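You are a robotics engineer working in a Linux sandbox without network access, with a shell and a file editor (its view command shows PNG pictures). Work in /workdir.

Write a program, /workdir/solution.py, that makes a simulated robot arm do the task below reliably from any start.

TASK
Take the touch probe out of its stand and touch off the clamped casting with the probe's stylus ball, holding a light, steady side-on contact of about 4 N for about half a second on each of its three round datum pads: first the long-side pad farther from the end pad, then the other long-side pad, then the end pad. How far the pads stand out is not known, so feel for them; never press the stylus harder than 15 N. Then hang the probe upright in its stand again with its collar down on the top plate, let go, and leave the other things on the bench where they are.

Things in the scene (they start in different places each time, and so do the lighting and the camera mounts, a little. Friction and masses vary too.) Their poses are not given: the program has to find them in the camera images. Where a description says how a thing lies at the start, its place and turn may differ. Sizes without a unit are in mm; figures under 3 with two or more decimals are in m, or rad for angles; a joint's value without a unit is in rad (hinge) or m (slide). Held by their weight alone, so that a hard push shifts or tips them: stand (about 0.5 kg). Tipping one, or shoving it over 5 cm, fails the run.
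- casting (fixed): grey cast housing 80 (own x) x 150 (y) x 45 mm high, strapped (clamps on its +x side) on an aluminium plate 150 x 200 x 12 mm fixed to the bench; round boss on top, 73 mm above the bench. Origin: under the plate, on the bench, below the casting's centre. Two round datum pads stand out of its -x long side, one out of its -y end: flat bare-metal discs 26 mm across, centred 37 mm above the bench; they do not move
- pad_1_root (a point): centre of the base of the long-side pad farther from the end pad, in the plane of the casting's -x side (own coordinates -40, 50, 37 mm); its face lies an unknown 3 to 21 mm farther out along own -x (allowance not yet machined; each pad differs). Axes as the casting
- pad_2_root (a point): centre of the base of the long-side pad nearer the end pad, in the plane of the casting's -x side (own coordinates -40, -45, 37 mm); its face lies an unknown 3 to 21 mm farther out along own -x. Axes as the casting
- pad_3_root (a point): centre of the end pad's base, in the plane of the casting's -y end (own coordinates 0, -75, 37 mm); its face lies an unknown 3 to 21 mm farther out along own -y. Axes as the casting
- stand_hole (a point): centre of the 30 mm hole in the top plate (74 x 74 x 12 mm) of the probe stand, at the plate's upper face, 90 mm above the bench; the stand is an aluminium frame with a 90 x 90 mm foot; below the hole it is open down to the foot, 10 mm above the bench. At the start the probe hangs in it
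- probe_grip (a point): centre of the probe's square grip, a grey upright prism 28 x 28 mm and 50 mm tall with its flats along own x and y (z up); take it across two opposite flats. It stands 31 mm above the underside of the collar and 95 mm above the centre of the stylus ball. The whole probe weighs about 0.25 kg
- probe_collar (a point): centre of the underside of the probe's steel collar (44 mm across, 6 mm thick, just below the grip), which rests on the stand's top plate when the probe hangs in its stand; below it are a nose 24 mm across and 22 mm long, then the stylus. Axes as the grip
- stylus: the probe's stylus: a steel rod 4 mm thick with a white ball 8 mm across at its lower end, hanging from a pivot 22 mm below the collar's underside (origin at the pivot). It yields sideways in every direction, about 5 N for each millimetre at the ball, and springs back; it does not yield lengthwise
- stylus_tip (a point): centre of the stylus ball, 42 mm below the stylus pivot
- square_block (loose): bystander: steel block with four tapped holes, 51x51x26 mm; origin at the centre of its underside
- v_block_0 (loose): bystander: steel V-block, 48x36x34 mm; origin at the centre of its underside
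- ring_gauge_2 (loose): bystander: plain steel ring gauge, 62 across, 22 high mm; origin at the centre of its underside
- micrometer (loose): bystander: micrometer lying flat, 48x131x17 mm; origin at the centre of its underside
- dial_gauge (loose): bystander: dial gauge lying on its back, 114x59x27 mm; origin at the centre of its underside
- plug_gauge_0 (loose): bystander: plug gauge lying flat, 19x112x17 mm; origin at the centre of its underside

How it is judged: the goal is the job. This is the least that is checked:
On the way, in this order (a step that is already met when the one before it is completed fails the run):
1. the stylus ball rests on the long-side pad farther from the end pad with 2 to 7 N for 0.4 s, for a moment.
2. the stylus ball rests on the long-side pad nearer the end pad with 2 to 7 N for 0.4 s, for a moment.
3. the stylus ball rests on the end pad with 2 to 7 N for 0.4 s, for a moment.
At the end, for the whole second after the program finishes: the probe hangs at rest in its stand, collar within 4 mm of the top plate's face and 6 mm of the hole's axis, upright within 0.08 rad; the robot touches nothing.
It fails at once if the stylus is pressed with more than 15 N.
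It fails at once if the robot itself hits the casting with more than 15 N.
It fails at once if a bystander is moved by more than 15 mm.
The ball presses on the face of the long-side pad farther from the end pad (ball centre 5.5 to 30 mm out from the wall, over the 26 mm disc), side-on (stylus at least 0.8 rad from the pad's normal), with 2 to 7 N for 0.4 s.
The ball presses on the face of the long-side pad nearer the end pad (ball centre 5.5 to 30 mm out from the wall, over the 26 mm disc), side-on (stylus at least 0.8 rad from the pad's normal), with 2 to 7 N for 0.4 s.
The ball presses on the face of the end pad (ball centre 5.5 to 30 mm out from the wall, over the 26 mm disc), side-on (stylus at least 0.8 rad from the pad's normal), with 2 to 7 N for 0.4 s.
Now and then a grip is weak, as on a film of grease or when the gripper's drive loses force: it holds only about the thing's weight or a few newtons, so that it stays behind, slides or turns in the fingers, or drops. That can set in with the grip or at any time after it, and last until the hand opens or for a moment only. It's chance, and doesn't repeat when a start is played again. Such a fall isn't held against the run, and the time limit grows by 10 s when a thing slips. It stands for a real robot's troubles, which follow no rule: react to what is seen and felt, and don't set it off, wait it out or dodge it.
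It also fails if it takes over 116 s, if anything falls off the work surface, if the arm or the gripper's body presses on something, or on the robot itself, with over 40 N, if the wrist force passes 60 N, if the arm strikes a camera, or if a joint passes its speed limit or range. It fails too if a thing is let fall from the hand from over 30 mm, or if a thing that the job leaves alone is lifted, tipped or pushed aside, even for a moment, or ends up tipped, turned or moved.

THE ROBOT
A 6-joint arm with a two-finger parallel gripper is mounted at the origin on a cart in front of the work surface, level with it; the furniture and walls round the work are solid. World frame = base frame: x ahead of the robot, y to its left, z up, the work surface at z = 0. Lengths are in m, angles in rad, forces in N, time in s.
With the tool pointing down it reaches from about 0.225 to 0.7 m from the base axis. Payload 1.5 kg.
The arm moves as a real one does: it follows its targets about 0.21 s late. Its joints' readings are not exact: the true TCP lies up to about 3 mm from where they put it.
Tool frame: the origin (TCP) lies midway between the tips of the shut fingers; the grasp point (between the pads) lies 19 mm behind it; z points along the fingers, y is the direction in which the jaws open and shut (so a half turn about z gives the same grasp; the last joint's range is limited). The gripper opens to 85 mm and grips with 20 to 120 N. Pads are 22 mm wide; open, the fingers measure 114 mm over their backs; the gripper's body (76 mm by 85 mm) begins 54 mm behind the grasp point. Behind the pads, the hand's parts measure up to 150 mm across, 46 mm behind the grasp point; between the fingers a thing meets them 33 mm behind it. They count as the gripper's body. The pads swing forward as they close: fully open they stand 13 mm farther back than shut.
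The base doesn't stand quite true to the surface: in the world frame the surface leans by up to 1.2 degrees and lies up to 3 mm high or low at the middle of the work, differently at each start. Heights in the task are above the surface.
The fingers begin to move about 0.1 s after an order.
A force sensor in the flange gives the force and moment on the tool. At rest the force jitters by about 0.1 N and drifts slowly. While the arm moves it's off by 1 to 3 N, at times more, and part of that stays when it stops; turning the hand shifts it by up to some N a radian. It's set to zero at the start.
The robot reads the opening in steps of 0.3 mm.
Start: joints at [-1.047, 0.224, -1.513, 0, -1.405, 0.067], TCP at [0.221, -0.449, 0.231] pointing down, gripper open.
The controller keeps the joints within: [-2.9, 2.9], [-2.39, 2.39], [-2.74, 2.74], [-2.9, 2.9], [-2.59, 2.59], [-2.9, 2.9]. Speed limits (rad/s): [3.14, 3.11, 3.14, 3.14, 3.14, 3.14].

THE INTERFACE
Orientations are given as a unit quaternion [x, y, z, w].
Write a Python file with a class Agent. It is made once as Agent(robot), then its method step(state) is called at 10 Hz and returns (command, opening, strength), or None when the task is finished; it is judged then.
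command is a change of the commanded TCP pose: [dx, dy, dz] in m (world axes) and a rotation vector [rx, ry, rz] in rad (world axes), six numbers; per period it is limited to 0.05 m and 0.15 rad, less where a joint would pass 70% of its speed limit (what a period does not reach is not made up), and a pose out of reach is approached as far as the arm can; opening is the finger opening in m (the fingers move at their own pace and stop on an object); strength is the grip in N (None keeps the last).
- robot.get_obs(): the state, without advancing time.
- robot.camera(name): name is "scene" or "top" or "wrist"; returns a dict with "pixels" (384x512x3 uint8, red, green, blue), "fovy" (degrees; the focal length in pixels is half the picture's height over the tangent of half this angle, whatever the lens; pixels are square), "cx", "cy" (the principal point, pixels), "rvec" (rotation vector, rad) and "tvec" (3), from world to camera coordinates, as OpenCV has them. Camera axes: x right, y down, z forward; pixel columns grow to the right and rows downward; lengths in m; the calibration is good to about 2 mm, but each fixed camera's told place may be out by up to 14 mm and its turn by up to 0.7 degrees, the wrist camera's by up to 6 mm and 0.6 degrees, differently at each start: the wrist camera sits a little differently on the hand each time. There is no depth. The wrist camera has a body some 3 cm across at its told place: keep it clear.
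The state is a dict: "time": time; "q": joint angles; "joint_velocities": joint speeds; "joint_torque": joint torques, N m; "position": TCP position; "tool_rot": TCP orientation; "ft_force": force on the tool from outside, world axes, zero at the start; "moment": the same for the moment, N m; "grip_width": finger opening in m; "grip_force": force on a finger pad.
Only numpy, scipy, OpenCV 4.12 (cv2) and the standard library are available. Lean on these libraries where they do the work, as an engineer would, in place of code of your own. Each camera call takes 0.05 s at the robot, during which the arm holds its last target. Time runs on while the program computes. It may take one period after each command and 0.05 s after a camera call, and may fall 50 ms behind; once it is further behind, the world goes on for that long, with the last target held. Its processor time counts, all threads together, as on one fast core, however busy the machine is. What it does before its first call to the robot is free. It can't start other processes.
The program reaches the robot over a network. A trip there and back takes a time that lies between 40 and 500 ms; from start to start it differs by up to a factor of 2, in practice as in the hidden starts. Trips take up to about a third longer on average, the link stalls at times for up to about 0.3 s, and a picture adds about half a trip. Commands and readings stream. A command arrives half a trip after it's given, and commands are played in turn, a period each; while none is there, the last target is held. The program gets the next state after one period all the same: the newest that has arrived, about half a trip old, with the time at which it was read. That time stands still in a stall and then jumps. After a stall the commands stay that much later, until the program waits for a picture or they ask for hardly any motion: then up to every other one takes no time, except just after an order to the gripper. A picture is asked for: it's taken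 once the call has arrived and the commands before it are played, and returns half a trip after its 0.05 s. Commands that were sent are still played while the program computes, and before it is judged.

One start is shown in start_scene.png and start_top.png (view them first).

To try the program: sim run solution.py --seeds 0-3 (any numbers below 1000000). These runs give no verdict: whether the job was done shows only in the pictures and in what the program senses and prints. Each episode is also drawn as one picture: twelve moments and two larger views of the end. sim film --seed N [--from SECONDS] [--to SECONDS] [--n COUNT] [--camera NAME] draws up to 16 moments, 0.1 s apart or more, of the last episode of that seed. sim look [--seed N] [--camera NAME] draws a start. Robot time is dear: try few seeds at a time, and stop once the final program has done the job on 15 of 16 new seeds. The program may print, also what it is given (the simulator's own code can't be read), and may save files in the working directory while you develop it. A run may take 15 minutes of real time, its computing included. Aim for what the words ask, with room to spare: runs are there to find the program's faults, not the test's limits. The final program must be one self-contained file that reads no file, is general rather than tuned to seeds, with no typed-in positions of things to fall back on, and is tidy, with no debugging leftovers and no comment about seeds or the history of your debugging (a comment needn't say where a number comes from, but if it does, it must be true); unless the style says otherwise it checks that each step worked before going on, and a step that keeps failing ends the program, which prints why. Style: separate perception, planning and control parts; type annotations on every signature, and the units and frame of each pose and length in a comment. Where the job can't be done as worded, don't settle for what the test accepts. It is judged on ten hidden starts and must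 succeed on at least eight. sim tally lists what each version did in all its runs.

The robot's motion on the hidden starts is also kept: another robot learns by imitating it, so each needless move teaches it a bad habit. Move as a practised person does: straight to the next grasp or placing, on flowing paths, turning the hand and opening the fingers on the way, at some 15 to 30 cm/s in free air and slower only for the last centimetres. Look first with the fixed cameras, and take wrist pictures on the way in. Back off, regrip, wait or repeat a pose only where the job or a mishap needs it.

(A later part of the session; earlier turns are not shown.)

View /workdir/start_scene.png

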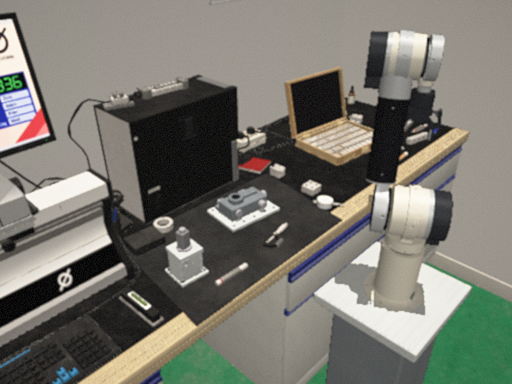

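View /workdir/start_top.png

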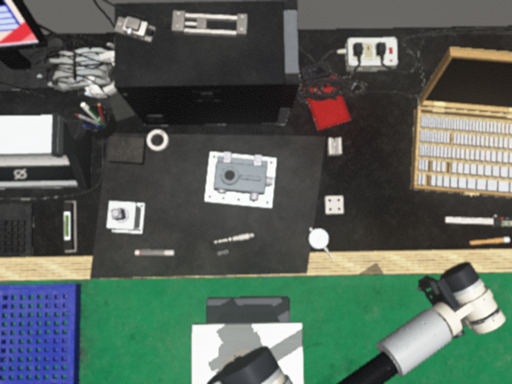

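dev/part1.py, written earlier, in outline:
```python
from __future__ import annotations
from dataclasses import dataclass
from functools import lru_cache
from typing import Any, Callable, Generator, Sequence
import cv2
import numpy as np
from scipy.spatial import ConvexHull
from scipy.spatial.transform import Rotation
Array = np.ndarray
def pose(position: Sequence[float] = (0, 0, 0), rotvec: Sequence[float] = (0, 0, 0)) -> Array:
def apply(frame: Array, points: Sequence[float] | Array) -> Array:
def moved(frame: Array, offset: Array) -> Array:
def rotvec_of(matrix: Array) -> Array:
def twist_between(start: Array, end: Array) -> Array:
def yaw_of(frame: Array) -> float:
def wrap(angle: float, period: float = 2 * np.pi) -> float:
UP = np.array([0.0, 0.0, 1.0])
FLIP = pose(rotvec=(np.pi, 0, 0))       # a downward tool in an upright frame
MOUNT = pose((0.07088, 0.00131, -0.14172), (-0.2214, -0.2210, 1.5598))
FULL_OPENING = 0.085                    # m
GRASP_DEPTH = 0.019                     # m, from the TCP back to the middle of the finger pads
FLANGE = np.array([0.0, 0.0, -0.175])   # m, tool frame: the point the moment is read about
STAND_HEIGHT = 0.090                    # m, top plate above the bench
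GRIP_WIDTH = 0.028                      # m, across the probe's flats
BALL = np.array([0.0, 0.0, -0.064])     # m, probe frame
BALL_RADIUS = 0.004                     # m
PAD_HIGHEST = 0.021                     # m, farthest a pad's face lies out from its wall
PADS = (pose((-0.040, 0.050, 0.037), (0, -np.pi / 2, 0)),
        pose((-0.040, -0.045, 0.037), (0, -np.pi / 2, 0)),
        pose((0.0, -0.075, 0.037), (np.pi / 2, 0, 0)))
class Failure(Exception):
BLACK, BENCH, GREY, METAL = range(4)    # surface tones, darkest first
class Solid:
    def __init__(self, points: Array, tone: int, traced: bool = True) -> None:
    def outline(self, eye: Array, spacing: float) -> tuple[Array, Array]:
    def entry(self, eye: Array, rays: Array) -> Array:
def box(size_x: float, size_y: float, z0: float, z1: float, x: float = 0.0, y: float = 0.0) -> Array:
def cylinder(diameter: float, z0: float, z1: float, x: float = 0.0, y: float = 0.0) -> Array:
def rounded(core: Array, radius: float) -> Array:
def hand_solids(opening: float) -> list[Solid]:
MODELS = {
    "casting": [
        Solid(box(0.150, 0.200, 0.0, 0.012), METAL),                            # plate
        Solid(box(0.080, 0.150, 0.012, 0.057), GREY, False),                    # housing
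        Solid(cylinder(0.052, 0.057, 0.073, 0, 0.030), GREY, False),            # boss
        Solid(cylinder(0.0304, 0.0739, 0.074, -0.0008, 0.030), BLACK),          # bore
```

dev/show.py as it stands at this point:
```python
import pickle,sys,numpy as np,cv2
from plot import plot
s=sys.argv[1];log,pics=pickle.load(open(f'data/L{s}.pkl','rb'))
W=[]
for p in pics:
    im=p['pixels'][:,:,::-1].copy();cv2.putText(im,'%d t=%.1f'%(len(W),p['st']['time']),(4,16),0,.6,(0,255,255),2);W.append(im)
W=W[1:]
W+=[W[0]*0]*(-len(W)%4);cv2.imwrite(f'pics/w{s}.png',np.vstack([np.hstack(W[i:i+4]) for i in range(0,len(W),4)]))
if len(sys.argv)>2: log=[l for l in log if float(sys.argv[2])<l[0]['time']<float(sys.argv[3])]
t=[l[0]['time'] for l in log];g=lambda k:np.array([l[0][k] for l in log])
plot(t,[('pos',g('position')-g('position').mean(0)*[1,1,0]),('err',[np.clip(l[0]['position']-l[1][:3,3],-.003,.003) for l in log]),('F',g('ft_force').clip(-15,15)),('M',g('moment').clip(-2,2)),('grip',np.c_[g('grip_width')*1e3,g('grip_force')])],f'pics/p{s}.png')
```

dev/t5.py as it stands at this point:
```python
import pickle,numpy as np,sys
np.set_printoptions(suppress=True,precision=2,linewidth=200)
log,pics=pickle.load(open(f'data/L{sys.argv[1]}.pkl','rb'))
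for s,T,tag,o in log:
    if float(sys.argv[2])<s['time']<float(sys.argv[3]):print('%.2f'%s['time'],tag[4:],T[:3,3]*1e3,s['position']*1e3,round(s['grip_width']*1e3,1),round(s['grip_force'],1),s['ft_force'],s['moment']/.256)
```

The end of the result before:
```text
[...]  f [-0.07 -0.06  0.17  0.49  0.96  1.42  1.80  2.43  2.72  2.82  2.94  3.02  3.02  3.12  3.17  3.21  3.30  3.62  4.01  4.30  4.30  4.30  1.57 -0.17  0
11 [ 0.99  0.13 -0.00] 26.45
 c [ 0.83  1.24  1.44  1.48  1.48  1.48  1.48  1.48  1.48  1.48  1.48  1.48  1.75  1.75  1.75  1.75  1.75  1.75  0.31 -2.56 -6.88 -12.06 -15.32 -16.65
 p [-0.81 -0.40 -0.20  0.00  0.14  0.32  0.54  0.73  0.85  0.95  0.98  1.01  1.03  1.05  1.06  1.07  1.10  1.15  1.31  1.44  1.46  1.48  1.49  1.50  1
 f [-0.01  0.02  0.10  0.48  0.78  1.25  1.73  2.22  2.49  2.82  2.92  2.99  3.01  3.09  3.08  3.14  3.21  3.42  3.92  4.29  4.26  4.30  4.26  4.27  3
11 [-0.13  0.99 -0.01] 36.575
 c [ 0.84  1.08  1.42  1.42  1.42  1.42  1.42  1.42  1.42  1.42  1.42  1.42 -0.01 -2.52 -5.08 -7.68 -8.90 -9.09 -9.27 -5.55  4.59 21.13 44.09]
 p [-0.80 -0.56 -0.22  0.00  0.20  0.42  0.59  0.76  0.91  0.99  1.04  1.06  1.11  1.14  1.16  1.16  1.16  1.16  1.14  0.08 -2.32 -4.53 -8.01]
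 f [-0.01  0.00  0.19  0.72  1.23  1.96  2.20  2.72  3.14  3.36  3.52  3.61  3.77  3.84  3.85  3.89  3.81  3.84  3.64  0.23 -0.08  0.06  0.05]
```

```bash
cd /workdir; cat > dev/t8.py <<'E'
from part1 import *
import pickle,time,sys
np.set_printoptions(suppress=True,precision=1,linewidth=250)
for sd in (8,9,10,11):
    log,P=pickle.load(open(f'data/L{sd}.pkl','rb'));V=[View(p) for p in P]
    S=Sight(V[0]);S.probe_hangs(V[1],.085);print(sd,'mount',twist_between(np.eye(4),S['mount'])*1e3,'stand',S['stand'][:3,3]*1e3,S['stand'][:2,2]*1e3,'probe',S['probe'][:3,3]*1e3)
    S.take_hold(V[2],.027);S.place(V[2],'stand',.027);print('   mount',twist_between(np.eye(4),S['mount'])*1e3,'stand',S['stand'][:3,3]*1e3,'probe',(V[2].tool@S['probe'])[:3,3]*1e3,'tool',V[2].tool[:3,3]*1e3);S.note_seat(V[2],.027)
    for i in range(3,7):
        S.probe_shift(V[i],'casting',.027);S.place(V[i],'casting',.027);C=S['casting']
        print('   ',i,[(C@p)[:3,3]*1e3 for p in PADS],round(yaw_of(C)*1e3),C[:2,2]*1e3,'ball',apply(S['probe'],BALL)*1e3,twist_between(np.eye(4),S['mount'])*1e3)
    S.probe_shift(V[7],'stand',.027);S.place(V[7],'stand',.027);print('   ',S['stand'][:3,3]*1e3);S.held=False;S.probe_hangs(V[8],.085);print('    end',S['stand'][:3,3]*1e3,twist_between(S['stand'],S['probe'])*1e3)
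E
python3 dev/t8.py; python3 dev/show.py 9; python3 dev/t5.py 9 36.5 41
```

View /workdir/pics/p9.png

View /workdir/pics/w9.png

```text
8 mount [ 2.3 -2.4  1.6  1.5 -2.4 -7.8] stand [518.6 275.6  88.9] [ 7.3 -4.6] probe [518.5 276.   88.7]
   mount [ 2.2 -2.5  1.5  0.6 -1.9 -7.5] stand [518.3 275.9  88. ] probe [518.7 276.6  86.2] tool [518.8 276.1 106.1]
    3 [array([590.3,   8.1,  32.3]), array([591.5, -86.9,  32.9]), array([ 631.8, -116.4,   32.6])] 12 [13.6  6.9] ball [ 0.1 -0.  84.2] [ 2.4 -2.6  1.4 -0.1 -2.7 -7.2]
    4 [array([589.4,   9.2,  32.1]), array([591.1, -85.8,  32.4]), array([ 631.7, -115. ,   31.9])] 18 [14.6  4.1] ball [ 0.3  0.1 84.4] [ 2.3 -2.7  1.5 -1.1 -2.  -6.7]
    5 [array([588.3,   9. ,  32.1]), array([589.1, -86. ,  32.6]), array([ 629.3, -115.7,   32.2])] 8 [13.5  5.5] ball [ 0.4  0.1 84.6] [ 2.5 -2.6  1.5 -0.8 -3.  -5.2]
    6 [array([587.3,   9.9,  32.2]), array([587.9, -85.1,  32.8]), array([ 628.1, -114.9,   32.4])] 6 [13.4  6. ] ball [ 0.3  0.1 84.5] [ 2.7 -2.6  1.5 -0.6 -3.7 -4.5]
    [517.5 276.4  86.3]
    end [517.9 276.   86.7] [   0.3    0.4   -0.1   -0.5    0.7 1208.1]
9 mount [-1.5 -1.4  2.3 -0.9 -6.9 -1.8] stand [499.4 269.7  88.1] [60.   4.2] probe [497.2 269.8  88.3]
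   mount [-1.9 -1.6  2.2 -2.4 -4.4 -2.9] stand [498.2 270.7  86.9] probe [497.6 271.3  85.1] tool [498.6 270.  105.9]
    3 [array([570.8,  -3.3,  30.9]), array([586.5, -97. ,  32.2]), array([ 630.9, -119.9,   31.8])] 166 [18.6 16.9] ball [-1.1 -0.4 85.3] [-2.2 -1.8  2.3 -4.2 -1.4 -2.4]
    4 [array([571.8,  -1. ,  30.8]), array([587.6, -94.6,  31.7]), array([ 632. , -117.6,   31.3])] 167 [17.4 12.8] ball [-1.3 -0.5 85.7] [-2.5 -2.1  2.4 -6.5  0.2 -2.8]
    5 [array([568.8,  -1.5,  30.8]), array([584.4, -95.2,  31.7]), array([ 628.8, -118.3,   31.2])] 164 [17.7 12.5] ball [-1.4 -0.5 86. ] [-2.2 -2.2  2.5 -6.7 -0.7 -0.1]
    6 [array([567.1,   1. ,  31.2]), array([582.6, -92.7,  32.2]), array([ 627. , -115.8,   31.7])] 164 [18.2 13.8] ball [-1.3 -0.7 86.2] [-2.2 -2.1  2.5 -6.1 -0.6 -0.3]
    [499.4 271.3  85. ]
    end [497.7 271.   84.7] [  0.4  -0.6  -0.   -1.1  -3.3 933.9]
10 mount [ 3.9 -3.3 -3.   0.4  1.   4.5] stand [510.4 223.9  91.4] [12.4 -5.9] probe [510.2 224.   91.3]
   mount [ 3.9 -3.5 -3.  -0.5  1.6  4.4] stand [509.8 224.3  91.8] probe [510.5 224.9  90.2] tool [510.6 224.  108.7]
    3 [array([550.1,  12.8,  33. ]), array([532.8, -80.7,  32.8]), array([ 566.6, -117.4,   32. ])] -183 [16.8 -6. ] ball [-0.4 -0.1 82.6] [ 3.9 -3.5 -3.  -0.8  0.9  4.5]
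    4 [array([548.5,  13.7,  33.9]), array([531.6, -79.8,  34. ]), array([ 565.7, -116.4,   33.2])] -178 [20.6 -2.5] ball [-0.3 -0.  82.8] [ 3.9 -3.5 -3.  -0.8  1.4  5.1]
    5 [array([547.4,  14.2,  33.9]), array([530.1, -79.2,  34.1]), array([ 563.9, -116. ,   33.4])] -183 [20.1 -1.4] ball [-0.2 -0.  83. ] [ 4.1 -3.5 -3.  -0.9  0.9  6.4]
    6 [array([546.4,  14.9,  34.1]), array([528.9, -78.5,  34.4]), array([ 562.7, -115.4,   33.7])] -186 [20.  -0.9] ball [-0.3 -0.  83.1] [ 4.2 -3.4 -3.  -0.5 -0.   7. ]
    [509.5 224.   90.3]
    end [509.8 224.2  90.5] [  0.1  -0.7   0.1  -0.6   1.2 791.5]
11 mount [-1.6 -4.6 -2.3  2.5 -1.5 -7.6] stand [452.4 322.5  85.2] [-4.9  6.4] probe [452.5 322.8  84.9]
   mount [-1.4 -4.7 -2.3  1.9 -2.3 -6.6] stand [452.6 322.4  83.5] probe [452.8 322.9  81.5] tool [452.6 323.  102.3]
    3 [array([500.3,  98.3,  31.1]), array([511.9,   4. ,  33.1]), array([555.2, -20.9,  33.4])] 122 [ 5.4 21.5] ball [ 0.5  0.1 85.1] [-1.3 -4.8 -2.3  0.8 -3.2 -5.6]
    4 [array([500.1,  99.9,  29.6]), array([512.1,   5.7,  30.8]), array([555.6, -19. ,  31.1])] 127 [ 1.5 13.4] ball [ 0.4  0.3 85.1] [-1.4 -5.2 -2.2 -1.8 -1.8 -5. ]
    5 [array([499.4,  98.2,  29.5]), array([511.5,   4. ,  30.7]), array([555. , -20.7,  31. ])] 127 [ 1.7 12.9] ball [ 0.6  0.3 85.2] [-1.3 -5.2 -2.2 -1.8 -2.4 -4. ]
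    6 [array([498. ,  99.1,  30. ]), array([510. ,   4.9,  31.2]), array([553.5, -19.8,  31.4])] 126 [ 1.8 12.5] ball [ 0.3  0.3 85.2] [-1.  -5.2 -2.2 -1.6 -3.9 -3. ]
    [451.1 323.5  81.6]
    end [451.7 322.6  81.9] [ -0.2   1.2   0.   -0.4  -0.4 778.3]
36.65 hang/seat [499.44 269.4  108.45] [499.23 269.85 120.63] 27.1 97.2 [-2.44 -1.27 -3.26] [-0.06 -0.21 -0.05]
36.76 hang/seat [499.44 269.4  108.45] [499.08 269.76 115.69] 27.1 97.2 [-1.69 -2.02 -3.16] [-0.07 -0.29 -0.08]
36.80 hang/seat [499.44 269.4  108.45] [499.03 269.73 114.55] 27.1 97.2 [-1.89 -2.22 -2.87] [-0.02 -0.22 -0.1 ]
36.96 hang/seat [499.44 269.4  108.45] [499.34 269.89 111.88] 27.1 97.2 [-1.88 -1.88 -2.22] [-0.04 -0.25 -0.13]
37.04 hang/seat [499.44 269.4  108.45] [499.26 269.83 110.3 ] 27.1 97.2 [-1.54 -1.53 -2.44] [-0.04 -0.26 -0.1 ]
37.16 hang/seat [499.44 269.4  107.95] [499.16 269.76 108.97] 27.1 97.2 [-2.22 -1.56 -1.97] [-0.06 -0.32 -0.01]
37.27 hang/seat [499.44 269.4  107.45] [499.22 269.79 108.68] 27.1 97.2 [-2.05 -1.65 -2.24] [-0.07 -0.32 -0.09]
37.33 hang/seat [499.44 269.4  107.33] [499.23 269.8  108.63] 27.1 97.2 [-1.96 -1.44 -1.92] [-0.01 -0.23 -0.05]
37.47 hang/seat [499.44 269.4  107.25] [499.23 269.79 108.55] 27.1 97.2 [-1.87 -1.67 -2.19] [-0.02 -0.23 -0.06]
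37.56 hang/seat [499.44 269.4  107.2 ] [499.22 269.79 108.5 ] 27.1 97.2 [-2.01 -1.35 -2.39] [-0.01 -0.2  -0.03]
37.61 hang/seat [499.44 269.4  107.11] [499.22 269.79 108.41] 27.1 97.2 [-1.85 -1.68 -2.21] [-0.01 -0.23 -0.07]
37.77 hang/seat [499.44 269.4  106.61] [499.2  269.77 107.8 ] 27.1 97.2 [-1.79 -1.42 -2.6 ] [-0.04 -0.21 -0.08]
37.85 hang/seat [499.44 269.4  106.23] [499.18 269.75 107.53] 27.1 97.2 [-1.39 -1.43 -2.52] [-0.06 -0.25 -0.1 ]
37.92 hang/seat [499.44 269.4  106.09] [499.19 269.76 107.39] 27.1 97.2 [-1.38 -1.76 -2.56] [-0.06 -0.17 -0.1 ]
38.07 hang/seat [499.44 269.4  105.96] [499.18 269.77 107.26] 27.1 97.2 [-1.3  -1.9  -2.39] [-0.04 -0.21 -0.09]
38.17 hang/seat [499.44 269.4  105.83] [499.25 269.54 107.13] 27.1 97.2 [-1.83 -1.35 -2.64] [-0.03  0.05 -0.07]
38.26 hang/seat [499.44 269.4  105.57] [499.25 269.45 106.87] 27.1 97.2 [-2.2 -1.5 -2.3] [ 0.02  0.22 -0.07]
38.37 hang/seat [499.44 269.4  105.17] [499.24 269.44 106.47] 27.1 97.2 [-2.18 -1.66 -2.7 ] [ 0.02  0.32 -0.12]
38.47 hang/seat [499.44 269.4  105.05] [499.24 269.45 106.35] 27.1 97.2 [-2.6  -1.78 -1.1 ] [-0.1   0.55 -0.08]
38.58 hang/seat [499.44 269.4  105.05] [499.25 269.45 106.35] 27.1 97.2 [-2.54 -1.7  -0.99] [-0.05  0.53 -0.04]
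38.64 hang/seat [499.44 269.4  105.03] [499.38 269.51 106.33] 27.1 97.2 [-2.96 -2.2  -1.07] [-0.47  0.78 -0.09]
38.77 hang/release/wait [499.44 269.4  105.03] [499.58 269.62 106.26] 27.1 97.5 [-3.11 -2.48  2.71] [-0.55  0.86 -0.05]
38.86 hang/release/wait [499.44 269.4  105.03] [499.58 269.61 106.22] 27.1 98.1 [-3.5  -2.59  5.8 ] [-0.58  1.06 -0.06]
38.98 hang/release/wait [499.44 269.4  105.03] [499.59 269.62 106.23] 27.1 98.1 [-3.55 -2.36  5.89] [-0.58  1.07 -0.07]
39.07 hang/release/wait [499.44 269.4  105.03] [499.58 269.62 106.23] 27.1 98.1 [-3.58 -2.44  5.91] [-0.54  1.03 -0.09]
39.14 hang/release/wait [499.44 269.4  105.03] [499.57 269.63 106.16] 27.8 58.3 [-2.69 -1.81 -0.03] [-0.24  0.75 -0.08]
39.24 inspect_stand/move [499.44 269.4  108.49] [499.69 269.68 105.01] 41.6 0.0 [-1.71 -2.05 -0.45] [-0.01 -0.12 -0.14]
39.37 inspect_stand/move [499.44 269.4  115.4 ] [499.55 269.58 104.63] 60.0 0.0 [-1.29 -2.27 -0.33] [-0.   -0.17 -0.11]
39.47 inspect_stand/move [499.44 269.4  125.77] [499.55 269.58 104.63] 74.3 0.0 [-1.41 -2.12 -0.33] [ 0.02 -0.15 -0.14]
39.54 inspect_stand/move [499.44 269.4  139.59] [499.54 269.57 104.63] 84.0 0.0 [-1.29 -2.27 -0.09] [ 0.04 -0.14 -0.14]
39.67 inspect_stand/move [499.44 269.4  153.41] [499.55 269.58 104.65] 85.0 0.0 [-1.38 -2.42 -0.13] [ 0.05 -0.16 -0.13]
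39.77 inspect_stand/move [499.44 269.4  167.23] [499.54 269.58 104.63] 85.0 0.0 [-1.3  -2.08 -0.43] [-0.03 -0.18 -0.16]
39.86 inspect_stand/move [499.44 269.4  181.06] [497.25 268.27 105.25] 85.0 0.0 [-1.87 -1.75 -1.75] [-0.03 -0.1  -0.13]
39.97 inspect_stand/move [499.44 269.4  191.42] [496.98 268.2  114.29] 85.0 0.0 [-2.02 -1.6  -1.48] [-0.03 -0.14 -0.12]
40.07 inspect_stand/move [499.44 269.4  198.34] [498.48 269.17 128.47] 85.0 0.0 [-1.55 -1.49 -0.88] [ 0.01 -0.18 -0.15]
40.17 inspect_stand/move [499.44 269.4  201.79] [499.16 269.68 143.11] 85.0 0.0 [-1.96 -1.9  -1.27] [ 0.01 -0.09 -0.1 ]
40.25  [499.44 269.4  201.79] [499.29 269.84 154.89] 85.0 0.0 [-1.71 -1.89 -0.69] [-0.01 -0.16 -0.12]
```

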